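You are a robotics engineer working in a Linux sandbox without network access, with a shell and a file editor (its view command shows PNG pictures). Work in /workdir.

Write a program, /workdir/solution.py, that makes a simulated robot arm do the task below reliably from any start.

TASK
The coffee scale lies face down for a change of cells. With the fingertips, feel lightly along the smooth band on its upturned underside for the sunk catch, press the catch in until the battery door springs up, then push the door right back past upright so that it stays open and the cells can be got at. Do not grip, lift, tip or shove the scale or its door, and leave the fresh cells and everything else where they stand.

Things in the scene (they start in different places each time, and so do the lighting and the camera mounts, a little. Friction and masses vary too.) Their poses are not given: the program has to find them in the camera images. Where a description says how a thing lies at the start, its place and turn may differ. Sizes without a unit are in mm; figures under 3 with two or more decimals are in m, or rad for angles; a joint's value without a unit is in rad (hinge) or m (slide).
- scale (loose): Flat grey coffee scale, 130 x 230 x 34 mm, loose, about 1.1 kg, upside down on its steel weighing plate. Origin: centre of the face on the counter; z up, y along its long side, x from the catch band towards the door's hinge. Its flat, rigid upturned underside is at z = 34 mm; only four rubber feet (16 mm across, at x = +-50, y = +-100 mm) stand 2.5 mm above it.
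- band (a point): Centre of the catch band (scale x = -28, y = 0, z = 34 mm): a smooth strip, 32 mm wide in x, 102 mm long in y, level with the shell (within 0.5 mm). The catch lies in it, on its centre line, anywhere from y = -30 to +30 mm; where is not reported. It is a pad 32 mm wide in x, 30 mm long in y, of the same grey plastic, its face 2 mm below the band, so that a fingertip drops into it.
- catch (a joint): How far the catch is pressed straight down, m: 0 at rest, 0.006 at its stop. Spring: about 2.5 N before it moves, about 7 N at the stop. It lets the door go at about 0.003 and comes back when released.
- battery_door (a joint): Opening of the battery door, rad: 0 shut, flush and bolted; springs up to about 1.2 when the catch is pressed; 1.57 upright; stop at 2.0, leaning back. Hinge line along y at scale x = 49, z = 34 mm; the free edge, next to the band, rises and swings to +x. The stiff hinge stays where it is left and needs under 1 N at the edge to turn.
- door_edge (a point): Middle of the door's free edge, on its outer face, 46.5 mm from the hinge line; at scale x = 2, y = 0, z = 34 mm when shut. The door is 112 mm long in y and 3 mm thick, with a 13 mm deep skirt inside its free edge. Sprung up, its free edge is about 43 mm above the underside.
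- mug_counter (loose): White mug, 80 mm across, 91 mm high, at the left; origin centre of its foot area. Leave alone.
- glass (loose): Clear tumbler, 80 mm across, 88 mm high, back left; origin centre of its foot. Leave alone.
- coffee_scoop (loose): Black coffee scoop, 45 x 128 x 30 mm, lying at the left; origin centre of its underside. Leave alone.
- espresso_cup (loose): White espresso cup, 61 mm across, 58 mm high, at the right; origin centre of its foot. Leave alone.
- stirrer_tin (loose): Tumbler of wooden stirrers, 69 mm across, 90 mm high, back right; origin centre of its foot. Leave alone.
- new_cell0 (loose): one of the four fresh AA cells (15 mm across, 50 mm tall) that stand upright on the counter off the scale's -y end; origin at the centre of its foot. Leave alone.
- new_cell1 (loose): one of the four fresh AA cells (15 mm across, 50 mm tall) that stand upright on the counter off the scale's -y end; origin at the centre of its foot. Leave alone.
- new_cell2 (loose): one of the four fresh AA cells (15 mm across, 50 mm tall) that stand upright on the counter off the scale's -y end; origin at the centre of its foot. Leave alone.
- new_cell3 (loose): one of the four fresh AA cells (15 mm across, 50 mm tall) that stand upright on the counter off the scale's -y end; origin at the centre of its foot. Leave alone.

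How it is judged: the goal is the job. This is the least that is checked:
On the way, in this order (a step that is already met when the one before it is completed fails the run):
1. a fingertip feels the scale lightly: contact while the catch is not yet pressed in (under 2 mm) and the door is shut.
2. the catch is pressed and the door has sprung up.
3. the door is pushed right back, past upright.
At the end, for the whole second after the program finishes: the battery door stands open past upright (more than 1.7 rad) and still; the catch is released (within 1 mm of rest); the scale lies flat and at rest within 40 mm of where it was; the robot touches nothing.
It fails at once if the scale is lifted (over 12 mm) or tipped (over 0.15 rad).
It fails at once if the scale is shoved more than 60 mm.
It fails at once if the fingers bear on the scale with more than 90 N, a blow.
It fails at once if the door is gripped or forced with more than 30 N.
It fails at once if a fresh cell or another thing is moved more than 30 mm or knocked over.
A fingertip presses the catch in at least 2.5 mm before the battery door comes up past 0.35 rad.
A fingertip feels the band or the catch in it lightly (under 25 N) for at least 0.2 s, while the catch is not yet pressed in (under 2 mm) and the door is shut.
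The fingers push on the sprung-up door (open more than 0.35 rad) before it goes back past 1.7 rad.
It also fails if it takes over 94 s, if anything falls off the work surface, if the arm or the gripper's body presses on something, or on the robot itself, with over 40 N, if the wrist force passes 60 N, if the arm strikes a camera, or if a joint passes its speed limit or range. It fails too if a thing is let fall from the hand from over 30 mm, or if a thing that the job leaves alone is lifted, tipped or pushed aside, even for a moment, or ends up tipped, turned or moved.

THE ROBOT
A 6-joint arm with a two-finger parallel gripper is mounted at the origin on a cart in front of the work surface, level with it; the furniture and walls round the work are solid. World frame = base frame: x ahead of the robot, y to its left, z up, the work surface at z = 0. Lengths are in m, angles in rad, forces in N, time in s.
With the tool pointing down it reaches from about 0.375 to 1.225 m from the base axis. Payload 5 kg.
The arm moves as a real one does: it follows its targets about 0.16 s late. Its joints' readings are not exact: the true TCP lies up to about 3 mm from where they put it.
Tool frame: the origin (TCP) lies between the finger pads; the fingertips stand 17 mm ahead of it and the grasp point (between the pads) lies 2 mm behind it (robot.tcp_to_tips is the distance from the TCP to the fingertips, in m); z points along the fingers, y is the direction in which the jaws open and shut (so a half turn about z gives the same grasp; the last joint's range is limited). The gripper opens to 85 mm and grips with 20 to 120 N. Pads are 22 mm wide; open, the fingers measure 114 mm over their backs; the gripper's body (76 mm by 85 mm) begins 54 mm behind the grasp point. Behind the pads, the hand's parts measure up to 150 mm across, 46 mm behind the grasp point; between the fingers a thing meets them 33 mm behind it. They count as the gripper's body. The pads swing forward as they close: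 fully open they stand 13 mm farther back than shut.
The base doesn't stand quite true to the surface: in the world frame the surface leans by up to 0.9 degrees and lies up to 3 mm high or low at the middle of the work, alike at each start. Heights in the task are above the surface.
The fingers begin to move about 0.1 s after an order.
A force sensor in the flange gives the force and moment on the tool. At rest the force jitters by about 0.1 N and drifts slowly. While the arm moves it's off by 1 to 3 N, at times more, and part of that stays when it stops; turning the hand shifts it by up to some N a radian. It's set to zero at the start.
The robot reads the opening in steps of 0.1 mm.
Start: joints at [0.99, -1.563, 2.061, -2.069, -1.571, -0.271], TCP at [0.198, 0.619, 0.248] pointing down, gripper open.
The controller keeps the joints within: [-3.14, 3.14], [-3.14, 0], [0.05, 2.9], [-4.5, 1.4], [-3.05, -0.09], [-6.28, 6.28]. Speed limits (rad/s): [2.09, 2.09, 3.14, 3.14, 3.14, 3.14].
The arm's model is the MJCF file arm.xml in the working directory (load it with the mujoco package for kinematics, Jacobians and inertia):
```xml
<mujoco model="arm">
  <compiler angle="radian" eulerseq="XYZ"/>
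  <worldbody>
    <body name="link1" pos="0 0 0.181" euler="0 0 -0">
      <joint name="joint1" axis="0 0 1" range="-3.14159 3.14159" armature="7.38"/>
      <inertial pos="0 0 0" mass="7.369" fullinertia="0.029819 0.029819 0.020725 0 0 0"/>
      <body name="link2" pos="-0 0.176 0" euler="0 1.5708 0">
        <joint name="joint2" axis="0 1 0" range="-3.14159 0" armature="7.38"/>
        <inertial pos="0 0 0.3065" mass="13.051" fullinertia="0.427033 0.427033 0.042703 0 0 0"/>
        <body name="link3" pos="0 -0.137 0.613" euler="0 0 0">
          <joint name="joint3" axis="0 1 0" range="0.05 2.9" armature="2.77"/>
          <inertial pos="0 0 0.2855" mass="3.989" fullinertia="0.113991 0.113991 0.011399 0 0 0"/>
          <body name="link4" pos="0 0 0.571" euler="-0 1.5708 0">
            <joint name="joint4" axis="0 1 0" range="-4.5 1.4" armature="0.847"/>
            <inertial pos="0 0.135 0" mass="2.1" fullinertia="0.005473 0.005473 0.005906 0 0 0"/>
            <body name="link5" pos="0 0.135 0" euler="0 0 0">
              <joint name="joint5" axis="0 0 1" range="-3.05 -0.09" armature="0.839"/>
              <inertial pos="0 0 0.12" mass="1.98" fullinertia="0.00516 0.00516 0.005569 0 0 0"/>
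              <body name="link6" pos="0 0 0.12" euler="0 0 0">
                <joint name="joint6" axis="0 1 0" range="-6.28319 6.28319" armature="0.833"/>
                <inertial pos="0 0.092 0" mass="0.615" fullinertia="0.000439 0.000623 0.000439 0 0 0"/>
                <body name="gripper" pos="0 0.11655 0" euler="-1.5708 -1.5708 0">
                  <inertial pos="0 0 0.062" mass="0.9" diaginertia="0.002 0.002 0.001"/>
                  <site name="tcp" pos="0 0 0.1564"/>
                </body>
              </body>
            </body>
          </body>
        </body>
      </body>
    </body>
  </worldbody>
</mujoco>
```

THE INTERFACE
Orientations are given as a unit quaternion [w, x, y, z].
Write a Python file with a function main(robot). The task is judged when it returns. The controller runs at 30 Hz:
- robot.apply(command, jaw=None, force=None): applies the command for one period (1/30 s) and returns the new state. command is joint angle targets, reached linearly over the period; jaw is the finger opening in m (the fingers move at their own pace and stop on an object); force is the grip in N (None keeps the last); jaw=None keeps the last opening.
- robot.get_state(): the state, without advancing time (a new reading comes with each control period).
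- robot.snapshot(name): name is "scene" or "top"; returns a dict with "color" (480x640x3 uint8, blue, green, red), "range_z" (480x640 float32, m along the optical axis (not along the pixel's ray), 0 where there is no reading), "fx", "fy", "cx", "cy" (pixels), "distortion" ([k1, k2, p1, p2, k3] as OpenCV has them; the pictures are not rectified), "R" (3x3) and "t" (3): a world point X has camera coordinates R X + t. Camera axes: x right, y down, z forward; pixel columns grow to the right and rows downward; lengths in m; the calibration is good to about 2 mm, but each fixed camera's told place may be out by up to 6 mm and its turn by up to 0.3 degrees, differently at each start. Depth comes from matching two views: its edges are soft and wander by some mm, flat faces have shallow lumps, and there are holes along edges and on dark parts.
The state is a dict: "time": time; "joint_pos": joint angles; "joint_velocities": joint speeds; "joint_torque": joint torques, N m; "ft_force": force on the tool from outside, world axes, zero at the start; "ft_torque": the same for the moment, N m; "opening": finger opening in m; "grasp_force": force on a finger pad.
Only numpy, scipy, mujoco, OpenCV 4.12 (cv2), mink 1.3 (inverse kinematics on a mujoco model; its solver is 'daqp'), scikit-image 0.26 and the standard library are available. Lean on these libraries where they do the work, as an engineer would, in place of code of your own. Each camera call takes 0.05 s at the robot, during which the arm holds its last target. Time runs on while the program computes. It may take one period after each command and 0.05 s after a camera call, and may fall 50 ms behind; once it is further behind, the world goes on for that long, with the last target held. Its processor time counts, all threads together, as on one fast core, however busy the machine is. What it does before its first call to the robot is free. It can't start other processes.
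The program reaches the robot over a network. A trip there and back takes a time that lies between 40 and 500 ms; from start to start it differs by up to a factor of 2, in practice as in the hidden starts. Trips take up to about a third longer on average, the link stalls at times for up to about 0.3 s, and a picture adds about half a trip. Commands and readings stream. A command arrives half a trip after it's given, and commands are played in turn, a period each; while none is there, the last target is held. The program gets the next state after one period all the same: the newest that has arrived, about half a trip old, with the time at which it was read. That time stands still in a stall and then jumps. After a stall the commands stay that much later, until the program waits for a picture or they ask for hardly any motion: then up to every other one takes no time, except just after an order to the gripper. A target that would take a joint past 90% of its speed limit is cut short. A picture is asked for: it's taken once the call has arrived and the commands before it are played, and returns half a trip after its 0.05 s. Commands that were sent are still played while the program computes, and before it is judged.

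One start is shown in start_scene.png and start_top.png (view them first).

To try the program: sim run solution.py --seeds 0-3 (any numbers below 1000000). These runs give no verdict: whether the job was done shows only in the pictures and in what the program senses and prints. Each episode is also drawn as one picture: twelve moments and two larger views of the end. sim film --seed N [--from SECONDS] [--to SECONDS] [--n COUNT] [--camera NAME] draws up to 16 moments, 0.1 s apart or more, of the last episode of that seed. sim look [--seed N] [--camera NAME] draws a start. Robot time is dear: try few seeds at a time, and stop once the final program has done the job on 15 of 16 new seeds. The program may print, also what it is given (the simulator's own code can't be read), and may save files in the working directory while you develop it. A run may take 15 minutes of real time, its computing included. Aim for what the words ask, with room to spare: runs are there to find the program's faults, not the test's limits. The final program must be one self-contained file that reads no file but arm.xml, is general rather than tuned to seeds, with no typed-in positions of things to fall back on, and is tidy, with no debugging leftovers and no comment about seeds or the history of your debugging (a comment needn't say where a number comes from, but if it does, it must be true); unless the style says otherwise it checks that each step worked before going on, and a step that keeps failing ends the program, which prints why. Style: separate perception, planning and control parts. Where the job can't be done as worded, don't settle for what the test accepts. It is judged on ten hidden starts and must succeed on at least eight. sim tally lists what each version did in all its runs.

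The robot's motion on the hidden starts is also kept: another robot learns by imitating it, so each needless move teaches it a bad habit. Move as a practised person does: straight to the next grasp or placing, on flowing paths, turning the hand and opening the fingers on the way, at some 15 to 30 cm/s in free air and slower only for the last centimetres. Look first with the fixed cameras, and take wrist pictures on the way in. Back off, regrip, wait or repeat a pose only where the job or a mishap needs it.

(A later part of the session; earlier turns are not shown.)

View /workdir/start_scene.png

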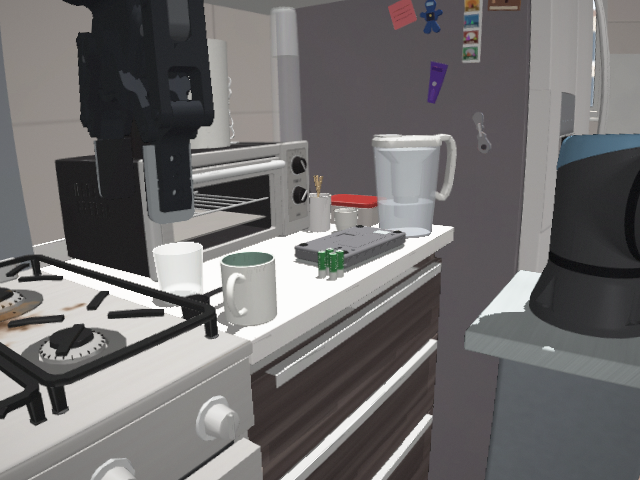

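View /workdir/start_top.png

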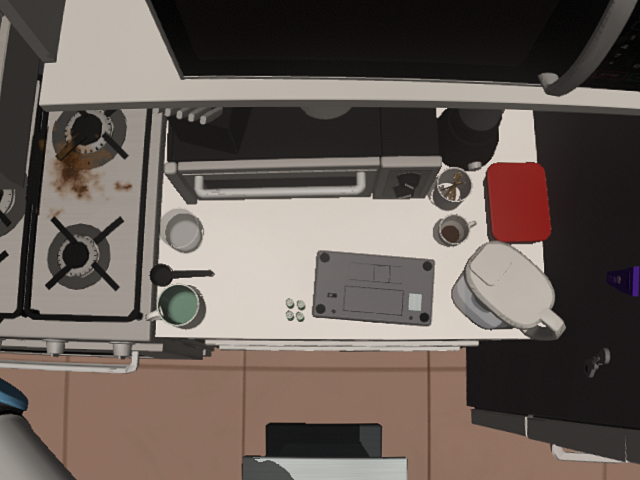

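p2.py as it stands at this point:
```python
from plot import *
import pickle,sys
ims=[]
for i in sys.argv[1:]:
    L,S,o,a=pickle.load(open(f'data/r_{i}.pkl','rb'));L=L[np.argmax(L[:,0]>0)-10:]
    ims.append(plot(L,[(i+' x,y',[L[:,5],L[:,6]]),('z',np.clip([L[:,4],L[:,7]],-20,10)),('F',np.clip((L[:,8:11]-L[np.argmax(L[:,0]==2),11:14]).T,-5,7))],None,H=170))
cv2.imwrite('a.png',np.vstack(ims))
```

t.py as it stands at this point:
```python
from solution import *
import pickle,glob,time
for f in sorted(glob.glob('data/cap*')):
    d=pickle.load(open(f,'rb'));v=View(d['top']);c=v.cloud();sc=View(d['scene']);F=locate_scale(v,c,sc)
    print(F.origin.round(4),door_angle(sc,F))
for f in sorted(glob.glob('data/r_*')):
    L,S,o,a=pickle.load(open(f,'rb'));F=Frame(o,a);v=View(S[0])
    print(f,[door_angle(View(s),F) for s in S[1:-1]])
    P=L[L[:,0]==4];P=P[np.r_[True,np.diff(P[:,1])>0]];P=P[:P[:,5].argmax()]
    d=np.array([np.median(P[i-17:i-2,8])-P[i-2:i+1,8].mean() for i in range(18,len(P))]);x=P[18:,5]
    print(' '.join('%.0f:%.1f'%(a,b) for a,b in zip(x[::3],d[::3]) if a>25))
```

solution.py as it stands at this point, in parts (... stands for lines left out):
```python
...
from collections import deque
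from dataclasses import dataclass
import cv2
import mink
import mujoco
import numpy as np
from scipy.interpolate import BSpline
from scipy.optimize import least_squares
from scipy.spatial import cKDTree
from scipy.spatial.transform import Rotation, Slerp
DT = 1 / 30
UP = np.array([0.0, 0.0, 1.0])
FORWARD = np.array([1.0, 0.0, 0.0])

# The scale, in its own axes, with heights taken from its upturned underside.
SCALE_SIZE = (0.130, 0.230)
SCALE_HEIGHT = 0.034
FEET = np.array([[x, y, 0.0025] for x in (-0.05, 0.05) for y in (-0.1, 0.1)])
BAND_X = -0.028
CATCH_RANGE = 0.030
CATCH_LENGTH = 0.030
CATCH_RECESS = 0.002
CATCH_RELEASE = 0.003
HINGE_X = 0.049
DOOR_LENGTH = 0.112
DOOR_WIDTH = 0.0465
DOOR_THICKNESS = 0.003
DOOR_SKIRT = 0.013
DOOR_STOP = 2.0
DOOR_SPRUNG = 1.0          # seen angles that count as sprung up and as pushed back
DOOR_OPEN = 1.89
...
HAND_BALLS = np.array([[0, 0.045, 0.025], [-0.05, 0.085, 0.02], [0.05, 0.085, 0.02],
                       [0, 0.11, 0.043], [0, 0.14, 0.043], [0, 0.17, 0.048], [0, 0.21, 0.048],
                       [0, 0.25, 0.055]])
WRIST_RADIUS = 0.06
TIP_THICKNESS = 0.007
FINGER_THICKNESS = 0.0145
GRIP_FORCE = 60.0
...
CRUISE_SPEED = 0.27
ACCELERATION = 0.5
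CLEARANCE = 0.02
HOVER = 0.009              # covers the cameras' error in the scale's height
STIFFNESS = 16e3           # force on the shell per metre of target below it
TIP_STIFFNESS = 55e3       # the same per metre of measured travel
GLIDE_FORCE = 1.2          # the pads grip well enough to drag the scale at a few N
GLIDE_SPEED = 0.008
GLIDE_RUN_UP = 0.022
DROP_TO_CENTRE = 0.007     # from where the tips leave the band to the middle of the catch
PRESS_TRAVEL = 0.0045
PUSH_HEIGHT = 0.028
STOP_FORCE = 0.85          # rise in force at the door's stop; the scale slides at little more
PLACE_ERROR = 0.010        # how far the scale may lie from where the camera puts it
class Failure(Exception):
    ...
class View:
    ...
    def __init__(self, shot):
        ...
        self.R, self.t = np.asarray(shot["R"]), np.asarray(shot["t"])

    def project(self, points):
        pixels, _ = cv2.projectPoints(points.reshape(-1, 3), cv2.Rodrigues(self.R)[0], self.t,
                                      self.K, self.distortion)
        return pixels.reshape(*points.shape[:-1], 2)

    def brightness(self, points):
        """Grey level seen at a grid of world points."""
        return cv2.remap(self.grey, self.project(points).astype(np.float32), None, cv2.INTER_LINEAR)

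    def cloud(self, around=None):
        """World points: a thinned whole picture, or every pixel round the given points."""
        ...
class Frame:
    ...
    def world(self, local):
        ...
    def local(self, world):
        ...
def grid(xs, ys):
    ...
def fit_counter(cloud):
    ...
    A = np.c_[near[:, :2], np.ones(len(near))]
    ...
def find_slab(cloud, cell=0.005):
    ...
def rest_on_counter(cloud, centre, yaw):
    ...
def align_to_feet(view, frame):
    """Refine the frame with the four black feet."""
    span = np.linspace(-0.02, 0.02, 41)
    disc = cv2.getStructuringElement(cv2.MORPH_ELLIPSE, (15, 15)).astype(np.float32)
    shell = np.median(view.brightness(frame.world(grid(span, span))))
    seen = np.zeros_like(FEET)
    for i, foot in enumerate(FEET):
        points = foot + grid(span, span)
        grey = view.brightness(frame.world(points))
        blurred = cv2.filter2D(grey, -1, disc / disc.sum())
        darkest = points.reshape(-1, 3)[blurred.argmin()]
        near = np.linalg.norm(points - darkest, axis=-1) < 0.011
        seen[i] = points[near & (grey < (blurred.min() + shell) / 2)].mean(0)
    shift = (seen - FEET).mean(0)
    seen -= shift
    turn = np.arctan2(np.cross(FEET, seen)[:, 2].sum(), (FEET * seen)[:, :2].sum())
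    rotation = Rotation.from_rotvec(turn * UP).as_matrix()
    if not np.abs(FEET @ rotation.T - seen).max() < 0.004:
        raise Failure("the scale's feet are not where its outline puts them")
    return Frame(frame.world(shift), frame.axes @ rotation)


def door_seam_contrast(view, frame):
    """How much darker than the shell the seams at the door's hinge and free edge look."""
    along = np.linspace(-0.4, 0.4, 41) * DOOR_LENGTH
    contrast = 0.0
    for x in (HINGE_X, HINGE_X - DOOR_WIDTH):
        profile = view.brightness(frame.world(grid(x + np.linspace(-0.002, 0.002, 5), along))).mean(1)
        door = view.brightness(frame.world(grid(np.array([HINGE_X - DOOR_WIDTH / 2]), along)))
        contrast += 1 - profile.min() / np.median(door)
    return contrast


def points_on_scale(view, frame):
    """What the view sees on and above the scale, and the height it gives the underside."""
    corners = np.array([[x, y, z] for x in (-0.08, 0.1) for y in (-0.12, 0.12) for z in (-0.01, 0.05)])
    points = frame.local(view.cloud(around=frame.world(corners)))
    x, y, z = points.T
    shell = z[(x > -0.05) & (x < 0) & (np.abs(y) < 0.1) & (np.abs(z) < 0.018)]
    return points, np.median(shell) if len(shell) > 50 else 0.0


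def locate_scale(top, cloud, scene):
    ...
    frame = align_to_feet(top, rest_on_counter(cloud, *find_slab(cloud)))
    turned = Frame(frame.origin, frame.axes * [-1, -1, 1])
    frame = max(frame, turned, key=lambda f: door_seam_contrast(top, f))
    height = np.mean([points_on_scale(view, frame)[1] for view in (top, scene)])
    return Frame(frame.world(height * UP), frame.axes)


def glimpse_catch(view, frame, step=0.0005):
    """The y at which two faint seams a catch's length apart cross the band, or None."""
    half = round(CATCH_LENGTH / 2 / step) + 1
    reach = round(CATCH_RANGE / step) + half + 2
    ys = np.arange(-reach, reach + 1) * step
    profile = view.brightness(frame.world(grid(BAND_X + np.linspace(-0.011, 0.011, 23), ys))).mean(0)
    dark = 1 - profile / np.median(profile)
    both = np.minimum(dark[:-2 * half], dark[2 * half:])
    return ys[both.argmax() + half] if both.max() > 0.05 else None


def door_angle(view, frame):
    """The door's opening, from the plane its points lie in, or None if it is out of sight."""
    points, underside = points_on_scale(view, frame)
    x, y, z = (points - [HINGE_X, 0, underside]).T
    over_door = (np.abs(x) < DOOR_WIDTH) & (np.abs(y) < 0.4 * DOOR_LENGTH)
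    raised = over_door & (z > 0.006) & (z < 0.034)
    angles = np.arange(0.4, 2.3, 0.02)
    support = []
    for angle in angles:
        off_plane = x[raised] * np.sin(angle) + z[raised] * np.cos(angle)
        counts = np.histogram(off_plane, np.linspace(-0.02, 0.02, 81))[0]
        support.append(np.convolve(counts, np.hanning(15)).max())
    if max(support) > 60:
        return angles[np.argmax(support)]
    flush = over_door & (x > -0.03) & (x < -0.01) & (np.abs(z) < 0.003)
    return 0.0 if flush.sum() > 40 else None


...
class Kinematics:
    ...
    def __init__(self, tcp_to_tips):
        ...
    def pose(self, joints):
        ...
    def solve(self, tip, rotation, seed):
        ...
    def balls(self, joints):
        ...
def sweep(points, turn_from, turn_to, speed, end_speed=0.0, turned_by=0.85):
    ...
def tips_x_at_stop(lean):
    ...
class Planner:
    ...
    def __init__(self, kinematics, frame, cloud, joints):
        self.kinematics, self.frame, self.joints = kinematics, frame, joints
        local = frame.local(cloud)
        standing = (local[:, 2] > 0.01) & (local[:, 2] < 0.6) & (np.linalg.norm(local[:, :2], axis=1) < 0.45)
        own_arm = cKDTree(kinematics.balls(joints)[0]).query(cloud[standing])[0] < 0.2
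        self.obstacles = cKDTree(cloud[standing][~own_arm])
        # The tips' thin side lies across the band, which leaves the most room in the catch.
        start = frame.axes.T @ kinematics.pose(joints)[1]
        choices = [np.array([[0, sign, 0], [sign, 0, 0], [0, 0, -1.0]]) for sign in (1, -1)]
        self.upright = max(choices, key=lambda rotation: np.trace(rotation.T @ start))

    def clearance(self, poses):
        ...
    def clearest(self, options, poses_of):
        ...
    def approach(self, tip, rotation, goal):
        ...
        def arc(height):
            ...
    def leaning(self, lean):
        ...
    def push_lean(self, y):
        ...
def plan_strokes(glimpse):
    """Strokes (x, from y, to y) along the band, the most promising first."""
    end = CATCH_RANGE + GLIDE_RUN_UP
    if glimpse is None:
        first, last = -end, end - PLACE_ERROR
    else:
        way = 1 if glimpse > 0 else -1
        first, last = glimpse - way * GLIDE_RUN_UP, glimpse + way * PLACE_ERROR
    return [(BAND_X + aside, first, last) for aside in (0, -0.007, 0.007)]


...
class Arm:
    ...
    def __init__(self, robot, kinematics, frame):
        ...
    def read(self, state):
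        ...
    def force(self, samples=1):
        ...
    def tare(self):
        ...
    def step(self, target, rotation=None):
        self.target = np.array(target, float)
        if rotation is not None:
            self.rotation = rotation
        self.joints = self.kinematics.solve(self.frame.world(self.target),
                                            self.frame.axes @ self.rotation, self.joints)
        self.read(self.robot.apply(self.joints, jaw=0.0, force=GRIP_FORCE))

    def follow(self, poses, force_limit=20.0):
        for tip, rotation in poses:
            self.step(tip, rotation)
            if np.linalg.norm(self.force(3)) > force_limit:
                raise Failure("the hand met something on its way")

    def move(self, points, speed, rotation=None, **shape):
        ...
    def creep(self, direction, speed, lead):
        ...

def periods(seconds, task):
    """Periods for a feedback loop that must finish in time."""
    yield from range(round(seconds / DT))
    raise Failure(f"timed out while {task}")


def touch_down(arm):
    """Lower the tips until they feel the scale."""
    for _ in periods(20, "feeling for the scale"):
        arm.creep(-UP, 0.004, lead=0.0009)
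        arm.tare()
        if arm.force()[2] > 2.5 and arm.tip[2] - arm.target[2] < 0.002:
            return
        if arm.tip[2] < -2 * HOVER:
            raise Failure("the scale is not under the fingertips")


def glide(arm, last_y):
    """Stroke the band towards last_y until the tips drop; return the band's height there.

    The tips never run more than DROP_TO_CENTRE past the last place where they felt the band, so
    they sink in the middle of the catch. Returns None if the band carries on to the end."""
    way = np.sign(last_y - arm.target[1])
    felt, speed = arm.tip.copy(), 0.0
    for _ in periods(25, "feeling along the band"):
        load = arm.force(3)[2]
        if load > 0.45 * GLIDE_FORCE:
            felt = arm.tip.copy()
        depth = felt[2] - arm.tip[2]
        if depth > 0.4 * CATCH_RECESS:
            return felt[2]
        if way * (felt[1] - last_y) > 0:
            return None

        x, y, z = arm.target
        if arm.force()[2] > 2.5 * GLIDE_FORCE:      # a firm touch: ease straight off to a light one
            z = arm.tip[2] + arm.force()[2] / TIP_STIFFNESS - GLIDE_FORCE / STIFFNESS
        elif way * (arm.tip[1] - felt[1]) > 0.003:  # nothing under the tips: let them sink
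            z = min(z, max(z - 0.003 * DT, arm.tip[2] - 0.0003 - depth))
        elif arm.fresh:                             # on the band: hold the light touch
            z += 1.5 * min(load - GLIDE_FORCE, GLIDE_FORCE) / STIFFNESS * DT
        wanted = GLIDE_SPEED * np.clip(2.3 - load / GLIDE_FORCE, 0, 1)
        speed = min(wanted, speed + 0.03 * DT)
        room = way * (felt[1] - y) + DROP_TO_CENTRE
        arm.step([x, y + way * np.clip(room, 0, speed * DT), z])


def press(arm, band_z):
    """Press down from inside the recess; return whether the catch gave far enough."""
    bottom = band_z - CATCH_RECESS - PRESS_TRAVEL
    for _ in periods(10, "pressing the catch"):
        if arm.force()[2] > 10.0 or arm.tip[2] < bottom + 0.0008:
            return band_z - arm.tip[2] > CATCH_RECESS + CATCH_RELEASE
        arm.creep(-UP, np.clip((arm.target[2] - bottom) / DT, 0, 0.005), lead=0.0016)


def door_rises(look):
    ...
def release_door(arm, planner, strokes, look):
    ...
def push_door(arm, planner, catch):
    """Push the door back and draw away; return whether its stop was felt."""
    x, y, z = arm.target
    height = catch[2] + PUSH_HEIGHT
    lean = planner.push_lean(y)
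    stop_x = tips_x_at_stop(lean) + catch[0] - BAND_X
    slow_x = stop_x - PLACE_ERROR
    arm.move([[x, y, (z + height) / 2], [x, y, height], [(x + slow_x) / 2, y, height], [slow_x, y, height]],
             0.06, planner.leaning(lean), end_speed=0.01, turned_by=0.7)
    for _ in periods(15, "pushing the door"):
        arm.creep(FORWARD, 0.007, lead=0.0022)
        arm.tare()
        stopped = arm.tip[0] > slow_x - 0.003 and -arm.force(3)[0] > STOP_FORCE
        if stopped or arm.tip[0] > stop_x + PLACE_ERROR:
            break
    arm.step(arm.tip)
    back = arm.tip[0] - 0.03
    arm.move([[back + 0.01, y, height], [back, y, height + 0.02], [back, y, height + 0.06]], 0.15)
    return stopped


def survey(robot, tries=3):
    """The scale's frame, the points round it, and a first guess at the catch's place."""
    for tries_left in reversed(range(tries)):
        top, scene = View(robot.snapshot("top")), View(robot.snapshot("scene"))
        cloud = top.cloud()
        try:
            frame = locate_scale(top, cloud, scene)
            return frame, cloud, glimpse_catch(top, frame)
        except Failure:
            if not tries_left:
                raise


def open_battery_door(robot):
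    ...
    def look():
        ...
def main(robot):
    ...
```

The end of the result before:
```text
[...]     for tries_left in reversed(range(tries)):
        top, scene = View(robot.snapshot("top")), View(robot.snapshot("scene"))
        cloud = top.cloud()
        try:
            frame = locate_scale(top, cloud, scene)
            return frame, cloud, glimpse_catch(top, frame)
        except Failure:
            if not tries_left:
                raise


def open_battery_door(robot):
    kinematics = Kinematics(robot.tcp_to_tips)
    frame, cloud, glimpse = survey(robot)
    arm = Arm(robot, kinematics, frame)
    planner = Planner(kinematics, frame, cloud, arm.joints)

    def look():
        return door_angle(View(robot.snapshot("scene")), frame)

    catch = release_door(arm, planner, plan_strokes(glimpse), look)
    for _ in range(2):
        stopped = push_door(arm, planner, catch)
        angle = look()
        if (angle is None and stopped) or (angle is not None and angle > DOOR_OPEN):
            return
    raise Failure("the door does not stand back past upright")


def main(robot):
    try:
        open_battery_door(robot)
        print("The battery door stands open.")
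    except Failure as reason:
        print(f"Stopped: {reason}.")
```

```bash
cd /workdir; python3 - <<'E'
s=open('solution.py').read()
def rep(a,b):
    global s
    assert a in s,a
    s=s.replace(a,b)
rep('force_limit=20.0','force_limit=35.0')
rep('''        if arm.force()[2] > 10.0 or arm.tip[2] < bottom + 0.0008:
            return''','''        blocked = arm.force()[2] > 10.0
        if blocked:
            arm.step([*arm.target[:2], arm.tip[2]])
        if blocked or arm.tip[2] < bottom + 0.0008:
            return''')
rep('def survey','# ------------------------------------------------------------------------- job\n\ndef survey')
rep('''        standing = (local[:, 2] > 0.01) & (local[:, 2] < 0.6) & (np.linalg.norm(local[:, :2], axis=1) < 0.45)
''','''        nearby = np.linalg.norm(local[:, :2], axis=1) < 0.45
        standing = nearby & (local[:, 2] > 0.01) & (local[:, 2] < 0.6)
''')
rep('''    arm.move([[x, y, (z + height) / 2], [x, y, height], [(x + slow_x) / 2, y, height], [slow_x, y, height]],
             0.06, planner''','''    path = [[x, y, (z + height) / 2], [x, y, height], [(x + slow_x) / 2, y, height], [slow_x, y, height]]
    arm.move(path, 0.06, planner''')
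open('solution.py','w').write(s)
E
sim run solution.py --seeds 100-107
```

```text
seed 100: ran (21.15 s)
  peaks (forces smoothed over 0.04 s; joint_speed as a share of its limit): {'wrist_N': 14.6, 'joint_speed': 0.3}
  printed:
    The battery door stands open.
seed 101: ran (17.67 s)
  peaks (forces smoothed over 0.04 s; joint_speed as a share of its limit): {'wrist_N': 14.21, 'joint_speed': 0.28}
  printed:
    The battery door stands open.
seed 102: ran (18.17 s)
  peaks (forces smoothed over 0.04 s; joint_speed as a share of its limit): {'wrist_N': 14.01, 'joint_speed': 0.3}
  printed:
    The battery door stands open.
seed 103: ran (33.61 s)
  peaks (forces smoothed over 0.04 s; joint_speed as a share of its limit): {'wrist_N': 13.92, 'joint_speed': 0.3}
  printed:
    Stopped: timed out while feeling along the band.
seed 104: ran (17.84 s)
  peaks (forces smoothed over 0.04 s; joint_speed as a share of its limit): {'wrist_N': 17.44, 'joint_speed': 0.29}
  printed:
    The battery door stands open.
seed 105: ran (20.67 s)
  peaks (forces smoothed over 0.04 s; joint_speed as a share of its limit): {'wrist_N': 14.56, 'joint_speed': 0.29}
  printed:
    The battery door stands open.
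seed 106: ran (27.47 s)
  peaks (forces smoothed over 0.04 s; joint_speed as a share of its limit): {'wrist_N': 18.3, 'joint_speed': 0.33}
  printed:
    The battery door stands open.
seed 107: ran (19.67 s)
  peaks (forces smoothed over 0.04 s; joint_speed as a share of its limit): {'wrist_N': 14.29, 'joint_speed': 0.27}
  printed:
    The battery door stands open.
seed 100 drawn, picture: /workdir/pics/film_30_100.png
seed 101 drawn, picture: /workdir/pics/film_30_101.png
seed 102 drawn, picture: /workdir/pics/film_30_102.png
seed 103 drawn, picture: /workdir/pics/film_30_103.png
seed 104 drawn, picture: /workdir/pics/film_30_104.png
seed 105 drawn, picture: /workdir/pics/film_30_105.png
seed 106 drawn, picture: /workdir/pics/film_30_106.png
seed 107 drawn, picture: /workdir/pics/film_30_107.png
8 run
```

```bash
cd /workdir; cat solution.py wrap.py > dev.py; (sim run dev.py --seeds 103; sim run dev.py --seeds 106;sim run dev.py --seeds 100) | grep -v drawn | tee o.txt;  python3 p2.py $(awk '$1=="id"{print $2}' o.txt | head -3)
```

View /workdir/a.png

```text
seed 103: ran (36.23 s)
  peaks (forces smoothed over 0.04 s; joint_speed as a share of its limit): {'wrist_N': 13.92, 'joint_speed': 0.41}
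  printed:
    /workdir/dev.py:598: RuntimeWarning: invalid value encountered in arccos
      print('lean',np.degrees(np.arccos(-a.rotation[2,2])).round(0),'xmax',L[L[:,0]==4,5].max().round(1) if (L[:,0]==4).any() else 0);print('scale',F.origin.round(3),'yaw',np.degrees(np.arctan2(F.axes[1,0],F.axes[0,0])).round(0),'t0',L[0,1])
    glimpse_catch 0.022  
     clear 0.022touch_down None t=7.19 [-2.802e+01  2.000e-02  1.140e+00]
    Stopped: timed out while feeling along the band.
    lean nan xmax 0
    scale [ 0.524 -0.055  0.029] yaw -159.0 t0 0.4167
    MOVED [-0.2  1.7 -0. ] -0.5
    id 14961
1 run
seed 106: ran (30.05 s)
  peaks (forces smoothed over 0.04 s; joint_speed as a share of its limit): {'wrist_N': 18.3, 'joint_speed': 0.46}
  printed:
    glimpse_catch None  
     clear inftouch_down None t=7.58 [-27.98 -52.01   1.18]
    glide 0.0011 t=19.31 [-28.    29.66   0.05]
    press 1 t=20.64 [-27.95  29.66  -4.66]
    door_angle 0.78 t=20.64 
    door_angle 1.16 t=20.64 
     clear 0.016 clear 0.022push_door 1 t=25.87 [18.82 29.59 68.98]
    door_angle 1.96 t=25.87 
    The battery door stands open.
    lean 7.0 xmax 47.5
    scale [ 0.5   -0.053  0.029] yaw -1.0 t0 0.4417
    MOVED [ 0.5 -0.2 -0. ] -0.1
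    id 3631
1 run
seed 100: ran (23.46 s)
  peaks (forces smoothed over 0.04 s; joint_speed as a share of its limit): {'wrist_N': 14.6, 'joint_speed': 0.4}
  printed:
    glimpse_catch 0.0285  
     clear inftouch_down None t=7.95 [-27.97   6.49  -0.8 ]
    glide -0.0008 t=12.26 [-28.    33.2   -1.61]
    press 1 t=13.46 [-27.96  33.24  -6.53]
    door_angle 0.9 t=13.46 
    door_angle 1.2 t=13.46 
     clear 0.025push_door 1 t=19.49 [20.44 33.17 61.89]
    door_angle 2.08 t=19.49 
    The battery door stands open.
    lean 0.0 xmax 48.4
    scale [0.498 0.037 0.032] yaw 15.0 t0 0.4917
    MOVED [ 1.2  0.1 -0. ] -0.2
    id 14050
1 run
```

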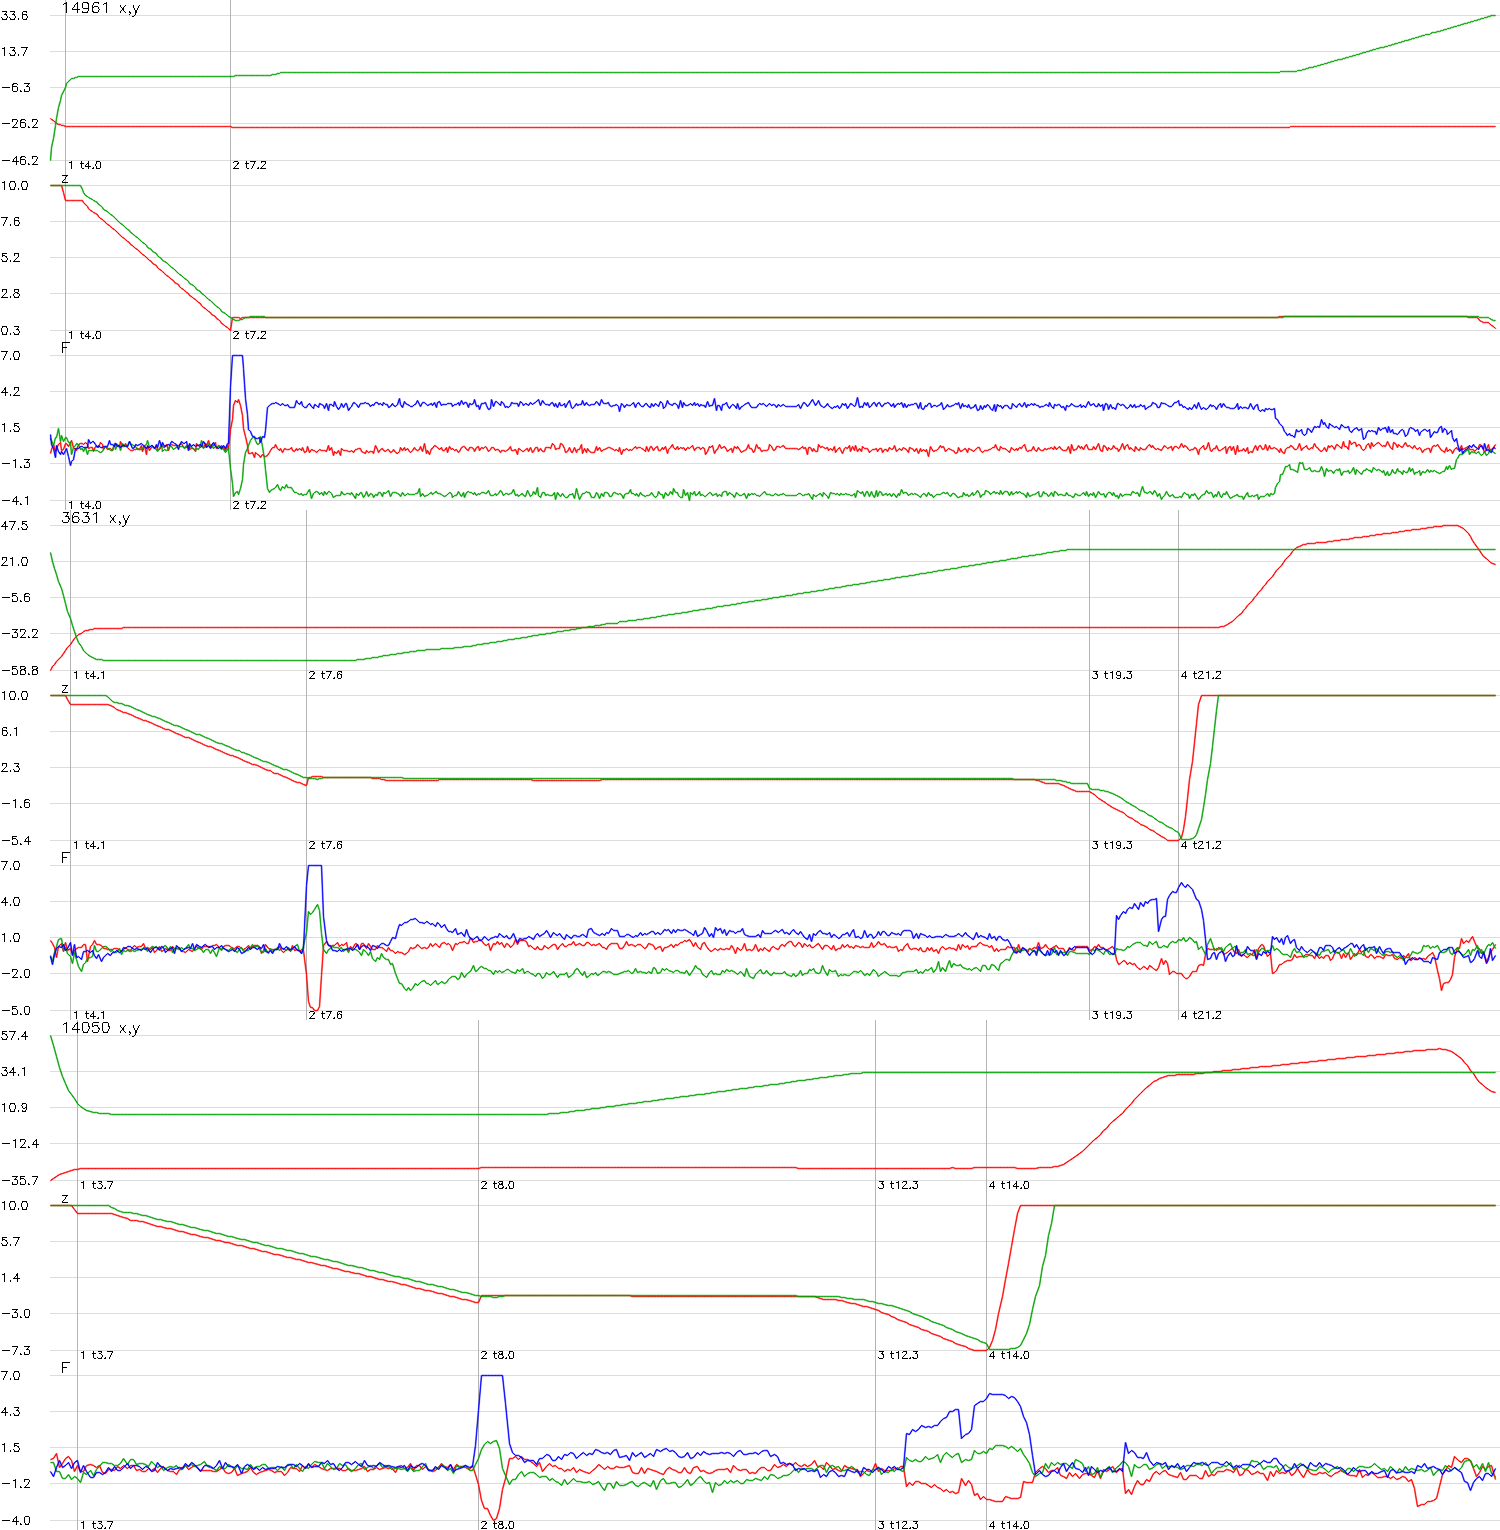

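```bash
cd /workdir; python3 - <<'E'
s=open('solution.py').read()
def cut(a,b,new):
    global s
    i=s.index(a);j=s.index(b,i);s=s[:i]+new+s[j:]
cut('        if arm.force()[2] > 2.5 * GLIDE','        elif way *','''        if arm.force()[2] > 4 * GLIDE_FORCE:        # a firm touch: ease off, and keep on rising
            light_z = arm.tip[2] + arm.force()[2] / TIP_STIFFNESS - GLIDE_FORCE / STIFFNESS
            z = max(light_z, z + 0.00004 * DT)
''')
cut('def glimpse_catch','def door_angle','''def glimpse_catch(view, frame, step=0.0005):
    """The y at which the band best matches the catch's faint outline, or None if none shows."""
    half_x, half_y = round(CATCH_WIDTH / 2 / step) + 1, round(CATCH_LENGTH / 2 / step) + 1
    margin = 6
    outline = np.zeros((2 * (half_x + margin) + 1, 2 * (half_y + margin) + 1), np.float32)
    cv2.rectangle(outline, (margin, margin), (margin + 2 * half_y, margin + 2 * half_x), -1.0)
    outline = cv2.GaussianBlur(outline, None, 2.0)
    reach = round(CATCH_RANGE / step) + 2
    xs = BAND_X + step * np.arange(-half_x - margin, half_x + margin + 1)
    ys = step * np.arange(-reach - half_y - margin, reach + half_y + margin + 1)
    match = cv2.matchTemplate(view.brightness(frame.world(grid(xs, ys))), outline, cv2.TM_CCOEFF_NORMED)[0]
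    return step * (match.argmax() - reach) if match.max() > 0.6 else None


''')
s=s.replace('CATCH_LENGTH = 0.030\n','CATCH_WIDTH = 0.032\nCATCH_LENGTH = 0.030\n')
open('solution.py','w').write(s)
E
cat > t.py <<'E'
import solution
from solution import *
import pickle,glob
mt=cv2.matchTemplate
def m(*a):
    r=mt(*a);x=r[0];i=x.argmax();print('best %.2f second %.2f'%(x[i],x[abs(np.arange(len(x))-i)>14].max()),end=' ');return r
cv2.matchTemplate=m
A=[]
for f in sorted(glob.glob('data/cap*')+glob.glob('data/r_*')):
    d=pickle.load(open(f,'rb'));S=[d['top'],d['scene']] if 'cap' in f else d[1]
    v=View(S[0]);F=locate_scale(v,v.cloud(),View(S[1]));print(f,glimpse_catch(v,F))
    A.append(v.brightness(F.world(grid(np.arange(-.07,.07,.0007),np.arange(-.12,.12,.0007)))).astype('u1'))
A+=[A[0]*0]*4
cv2.imwrite('a.png',np.vstack([np.hstack(A[i:i+4]) for i in range(0,len(A)-4,4)]))
E
python3 t.py
```

View /workdir/a.png

```text
best 0.83 second 0.62 data/cap0_30001.pkl 0.019
best 0.75 second 0.57 data/cap1_35170.pkl 0.006
best 0.79 second 0.54 data/cap2_24195.pkl -0.0115
best 0.79 second 0.64 data/cap3_25651.pkl -0.024
best 0.80 second 0.64 data/cap4_26428.pkl -0.0265
best 0.85 second 0.68 data/cap5_27257.pkl 0.006
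best 0.83 second 0.65 data/r_13813.pkl 0.001
best 0.84 second 0.62 data/r_14050.pkl 0.0285
best 0.82 second 0.62 data/r_14961.pkl 0.021500000000000002
best 0.87 second 0.64 data/r_23559.pkl 0.022
best 0.79 second 0.64 data/r_25651.pkl -0.024
best 0.80 second 0.64 data/r_26429.pkl -0.0265
best 0.84 second 0.68 data/r_27257.pkl 0.006
best 0.83 second 0.60 data/r_2907.pkl 0.029
best 0.79 second 0.61 data/r_29723.pkl 0.0125
best 0.50 second 0.48 data/r_3631.pkl None
best 0.83 second 0.65 data/r_3829.pkl -0.012
```

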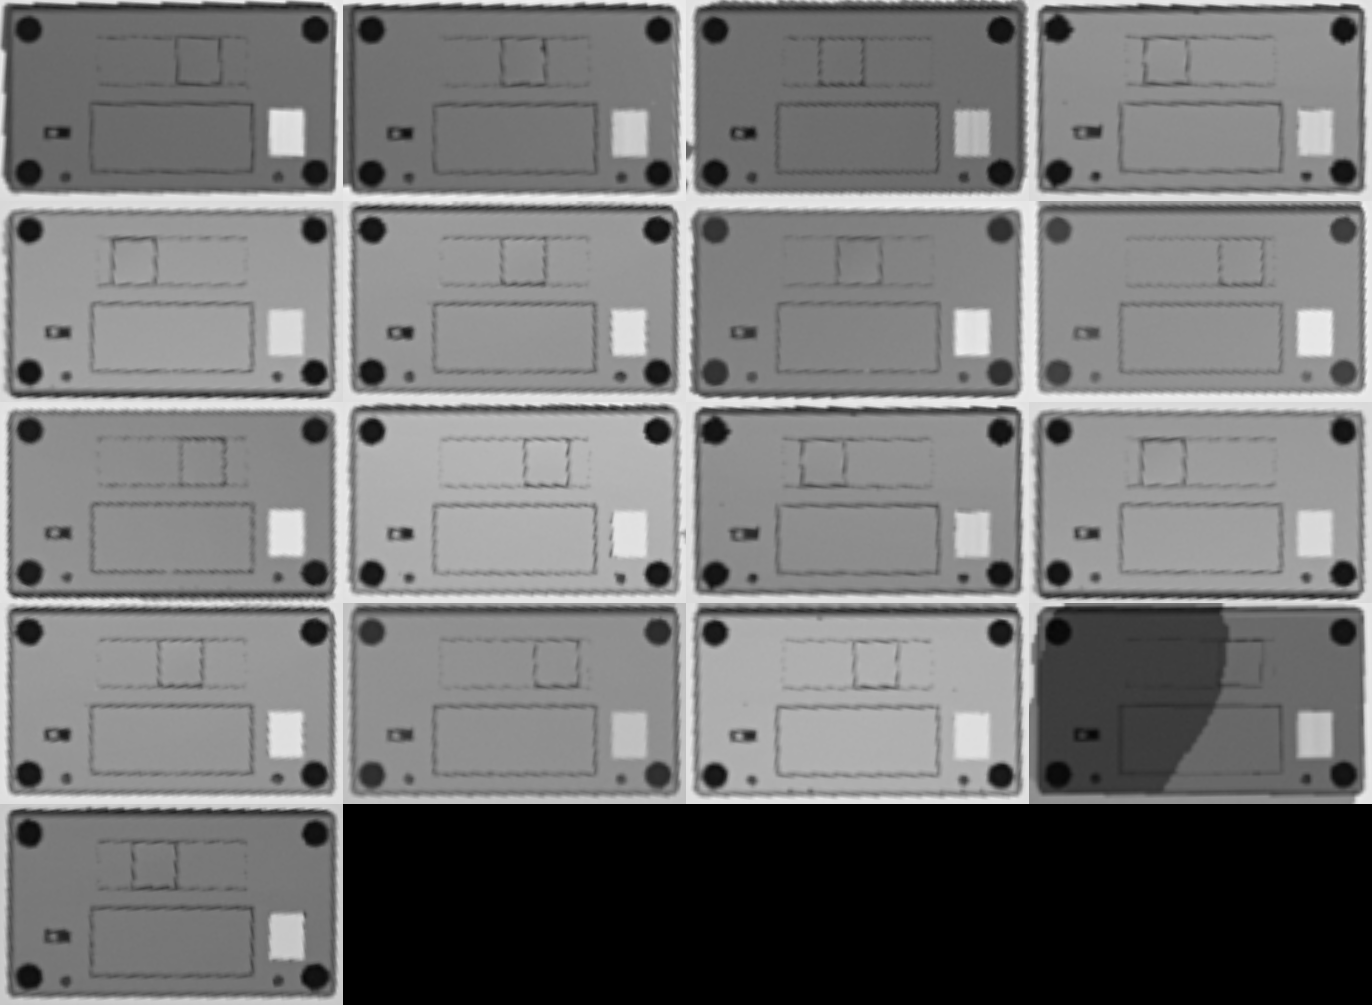

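```bash
cd /workdir; python3 - <<'E'
s=open('solution.py').read()
def cut(a,b,new):
    global s
    i=s.index(a);j=s.index(b,i);s=s[:i]+new+s[j:]
def rep(a,b):
    global s
    assert a in s,a
    s=s.replace(a,b)
cut('    def brightness','    def cloud','''    def marks(self, points, width):
        """How much darker than its surroundings a grid of world points looks, from 0 to 1.

        Only marks narrower than `width` grid steps count, which leaves shadows out."""
        grey = cv2.remap(self.grey, self.project(points).astype(np.float32), None, cv2.INTER_LINEAR)
        kernel = cv2.getStructuringElement(cv2.MORPH_ELLIPSE, (width, width))
        return 1 - (grey + 1) / (cv2.morphologyEx(grey, cv2.MORPH_CLOSE, kernel) + 1)

''')
cut('    span = np.linspace(-0.02','    shift = ','''    span = np.linspace(-0.022, 0.022, 45)
    disc = cv2.getStructuringElement(cv2.MORPH_ELLIPSE, (15, 15)).astype(np.float32)
    seen = np.zeros_like(FEET)
    for i, foot in enumerate(FEET):
        points = foot + grid(span, span)
        dark = view.marks(frame.world(points), 21)
        blurred = cv2.filter2D(dark, -1, disc / disc.sum(), borderType=cv2.BORDER_CONSTANT)
        near = np.linalg.norm(points - points.reshape(-1, 3)[blurred.argmax()], axis=-1) < 0.010
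        seen[i] = points[near & (dark >= blurred.max() / 2)].mean(0)
''')
cut('    along = np.linspace(-0.4','\n\ndef points_on','''    across = np.linspace(-0.01, 0.01, 21)
    along = np.linspace(-0.4, 0.4, 91) * DOOR_LENGTH
    return sum(view.marks(frame.world(grid(x + across, along)), 7)[8:13].mean(1).max()
               for x in (HINGE_X, HINGE_X - DOOR_WIDTH))
''')
rep('2 * half_x), -1.0)','2 * half_x), 1.0)')
rep('''    match = cv2.matchTemplate(view.brightness(frame.world(grid(xs, ys))), outline, cv2.TM_CCOEFF_NORMED)[0]
''','''    band = view.marks(frame.world(grid(xs, ys)), 13)
    match = cv2.matchTemplate(band, outline, cv2.TM_CCOEFF_NORMED)[0]
''')
cut('    end = CATCH_RANGE + GLIDE','\n\n# ------','''    whole = (-CATCH_RANGE - GLIDE_RUN_UP, CATCH_RANGE + PLACE_ERROR)
    lanes = BAND_X + np.array([0, -0.007, 0.007])
    if glimpse is None:
        return [(x, *whole) for x in lanes]
    way = 1 if glimpse > 0 else -1
    short = (glimpse - way * GLIDE_RUN_UP, glimpse + way * PLACE_ERROR)
    return [(x, *short) for x in lanes] + [(BAND_X, *whole)]
''')
open('solution.py','w').write(s)
E
cat > t.py <<'E'
import solution
from solution import *
import pickle,glob
mt=cv2.matchTemplate
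def m(*a):
    r=mt(*a);x=r[0];i=x.argmax();print('best %.2f second %.2f'%(x[i],x[abs(np.arange(len(x))-i)>14].max()),end=' ');return r
cv2.matchTemplate=m
rng=np.random.default_rng(0)
for f in sorted(glob.glob('data/r_*')):
    d=pickle.load(open(f,'rb'));S=d[1]
    v=View(S[0]);c=v.cloud();sc=View(S[1]);F=locate_scale(v,c,sc);g=glimpse_catch(v,F);print(f,g,((F.origin-d[2])*1e3).round(1),round(door_seam_contrast(v,F),2),round(door_seam_contrast(v,Frame(F.origin,F.axes*[-1,-1,1])),2))
    cv2.matchTemplate=mt;g0=v.grey.copy();out=[]
    for k in range(15):   # synthetic shadow edges over the scale
        u=v.project(F.world(np.array([[rng.uniform(-.06,.06),rng.uniform(-.11,.11),0]])))[0];a=rng.uniform(0,6.28)
        Y,X=np.mgrid[:480,:640];v.grey=(g0*(1-.5*np.clip((X-u[0])*np.cos(a)+(Y-u[1])*np.sin(a),0,1))).astype('f4')
        try:
            G=locate_scale(v,c,sc);h=glimpse_catch(v,G);out.append((np.linalg.norm(G.origin-F.origin)*1e3,G.axes[:,0]@F.axes[:,0],99 if h is None or g is None else abs(h-g)*1e3))
        except Failure as e: print('FAIL',e)
    o=np.array(out);print('    shadows',o[:,0].max().round(1),o[:,1].min().round(3),np.sort(o[:,2])[-3:].round(1))
    cv2.matchTemplate=m
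E
python3 t.py
```

```text
best 0.85 second 0.63 data/r_13813.pkl 0.001 [-0.1 -0.   0. ] 0.33 0.05
    shadows 0.5 1.0 [0.  0.5 0.5]
best 0.86 second 0.63 data/r_14050.pkl 0.0285 [-0. -0. -0.] 0.33 0.05
    shadows 1.1 1.0 [0.  0.5 0.5]
best 0.85 second 0.65 data/r_14961.pkl 0.021500000000000002 [-0.1  0.  -0. ] 0.39 0.13
    shadows 0.3 1.0 [0.  0.  0.5]
best 0.88 second 0.63 data/r_23559.pkl 0.022 [-0.  0.  0.] 0.42 0.06
    shadows 0.1 1.0 [0.  0.  0.5]
best 0.80 second 0.63 data/r_25651.pkl -0.024 [-0.   0.  -0.8] 0.46 0.06
    shadows 0.2 1.0 [0.  0.  0.5]
best 0.82 second 0.64 data/r_26429.pkl -0.0265 [-0. -0. -0.] 0.44 0.07
    shadows 0.2 1.0 [0. 0. 0.]
best 0.87 second 0.69 data/r_27257.pkl 0.006 [ 0.  -0.   3.8] 0.45 0.12
    shadows 0.1 1.0 [0. 0. 0.]
best 0.85 second 0.60 data/r_2907.pkl 0.029 [-0.  0. -0.] 0.37 0.07
    shadows 0.3 1.0 [0. 0. 0.]
best 0.80 second 0.60 data/r_29723.pkl 0.0125 [-7.  -1.  -0.1] 0.44 0.04
    shadows 0.2 1.0 [0. 0. 0.]
best 0.69 second 0.55 data/r_3631.pkl 0.0275 [-0. -0.  0.] 0.25 0.07
    shadows 0.2 1.0 [ 0.5  0.5 99. ]
best 0.85 second 0.65 data/r_3829.pkl -0.012 [ 0.1 -0.1 -0. ] 0.48 0.06
    shadows 0.2 1.0 [0. 0. 0.]
```

```bash
cd /workdir; cat solution.py wrap.py > dev.py; (sim run dev.py --seeds 103; sim run dev.py --seeds 106) | grep -v -e drawn -e Warn -e "print(" | tee o.txt;  python3 p2.py $(awk '$1=="id"{print $2}' o.txt | head -3)
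```

View /workdir/a.png

```text
seed 103: ran (24.51 s)
  peaks (forces smoothed over 0.04 s; joint_speed as a share of its limit): {'wrist_N': 15.21, 'joint_speed': 0.44}
  printed:
    glimpse_catch 0.0215  
     clear 0.022touch_down None t=7.19 [-28.02  -0.48   1.15]
    glide 0.0012 t=13.16 [-28.    33.57   0.42]
    press 1 t=14.29 [-28.05  33.57  -4.5 ]
    door_angle 0.94 t=14.29 
    door_angle 1.18 t=14.29 
     clear infpush_door 1 t=20.23 [20.57 33.77 61.61]
    door_angle None t=20.23 
    The battery door stands open.
    lean 0.0 xmax 48.4
    scale [ 0.524 -0.055  0.029] yaw -159.0 t0 0.4167
    MOVED [ 1.   1.8 -0. ] -0.6
    id 14961
1 run
seed 106: ran (22.72 s)
  peaks (forces smoothed over 0.04 s; joint_speed as a share of its limit): {'wrist_N': 18.09, 'joint_speed': 0.46}
  printed:
    glimpse_catch 0.0275  
     clear inftouch_down None t=7.41 [-27.97   5.49   1.09]
    glide 0.0011 t=11.91 [-28.    29.45   0.23]
    press 1 t=13.23 [-27.96  29.53  -4.65]
    door_angle 0.78 t=13.23 
    door_angle 1.24 t=13.23 
     clear 0.016 clear 0.022push_door 1 t=18.48 [19.04 29.46 68.97]
    door_angle 2.04 t=18.48 
    The battery door stands open.
    lean 7.0 xmax 47.8
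    scale [ 0.5   -0.053  0.029] yaw -1.0 t0 0.4417
    MOVED [ 0.7 -0.  -0. ] -0.2
    id 3631
1 run
```

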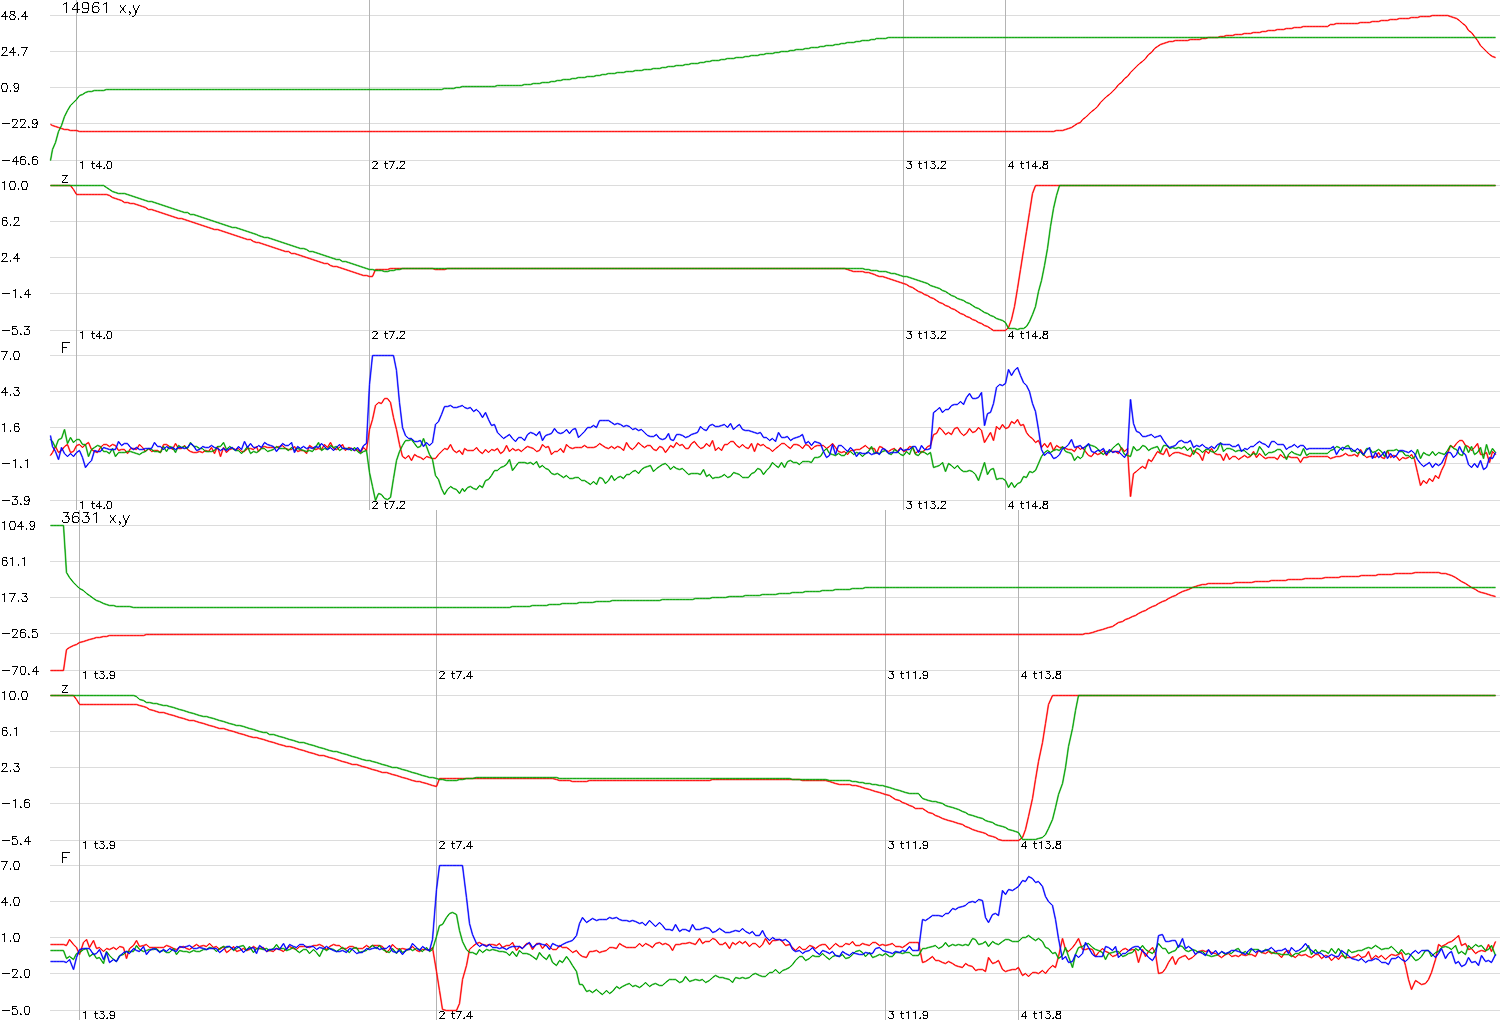

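```bash
cd /workdir; python3 - <<'E'
import pickle,glob,numpy as np
for f in sorted(glob.glob('data/r_*')):
    L=pickle.load(open(f,'rb'))[0];i=np.argmax(L[:,0]==2);P=L[i-1:i+10];F=P[:,10]-L[i,13];m=F>3
    print(f,(-np.polyfit(F[m],P[m,7],1)[0]**-1).round(0),(L[i+14:i+19,10]-L[i,13]).mean().round(2))
s=open('solution.py').read()
def cut(a,b,new):
    global s
    i=s.index(a);j=s.index(b,i);s=s[:i]+new+s[j:]
cut('def touch_down','def glide','''def light_touch_z(arm):
    """The next target height that brings the force on the tips towards GLIDE_FORCE."""
    z = arm.target[2]
    if arm.force()[2] > 4 * GLIDE_FORCE:  # a firm touch: ease off at once, and keep on rising
        surface = arm.tip[2] + arm.force()[2] / TIP_STIFFNESS
        return max(surface - GLIDE_FORCE / STIFFNESS, z + 0.00003 * DT)
    excess = min(arm.force(3)[2] - GLIDE_FORCE, GLIDE_FORCE) if arm.fresh else 0.0
    return z + 1.5 * excess / STIFFNESS * DT


def touch_down(arm):
    """Lower the tips until they rest lightly on the scale."""
    for _ in periods(20, "feeling for the scale"):
        arm.creep(-UP, 0.004, lead=0.0009)
        arm.tare()
        if arm.force()[2] > 2.5 and arm.tip[2] - arm.target[2] < 0.002:
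            break
        if arm.tip[2] < -2 * HOVER:
            raise Failure("the scale is not under the fingertips")
    arm.step([*arm.target[:2], arm.tip[2] - GLIDE_FORCE / STIFFNESS])
    light = 0
    for _ in periods(8, "easing the touch"):
        arm.step([*arm.target[:2], light_touch_z(arm)])
        light = light + 1 if 0.5 < arm.force(3)[2] / GLIDE_FORCE < 2 else 0
        if light == 3:
            return


''')
cut('        if arm.force()[2] > 4 * GLIDE_FORCE:        #','        wanted =','''        if way * (arm.tip[1] - felt[1]) > 0.003:  # nothing under the tips: let them sink
            z = min(z, max(z - 0.003 * DT, arm.tip[2] - 0.0003 - depth))
        else:
            z = light_touch_z(arm)
''')
open('solution.py','w').write(s)
E
```

```text
data/r_13813.pkl 60.0 0.74
data/r_14050.pkl 53.0 0.43
data/r_14961.pkl 51.0 0.45
data/r_23559.pkl 62.0 0.84
data/r_25651.pkl 57.0 0.39
data/r_26429.pkl 58.0 0.7
data/r_27257.pkl 59.0 0.23
data/r_2907.pkl 89.0 0.43
data/r_29723.pkl 71.0 0.38
data/r_3631.pkl 63.0 0.21
data/r_3829.pkl 62.0 0.82
```

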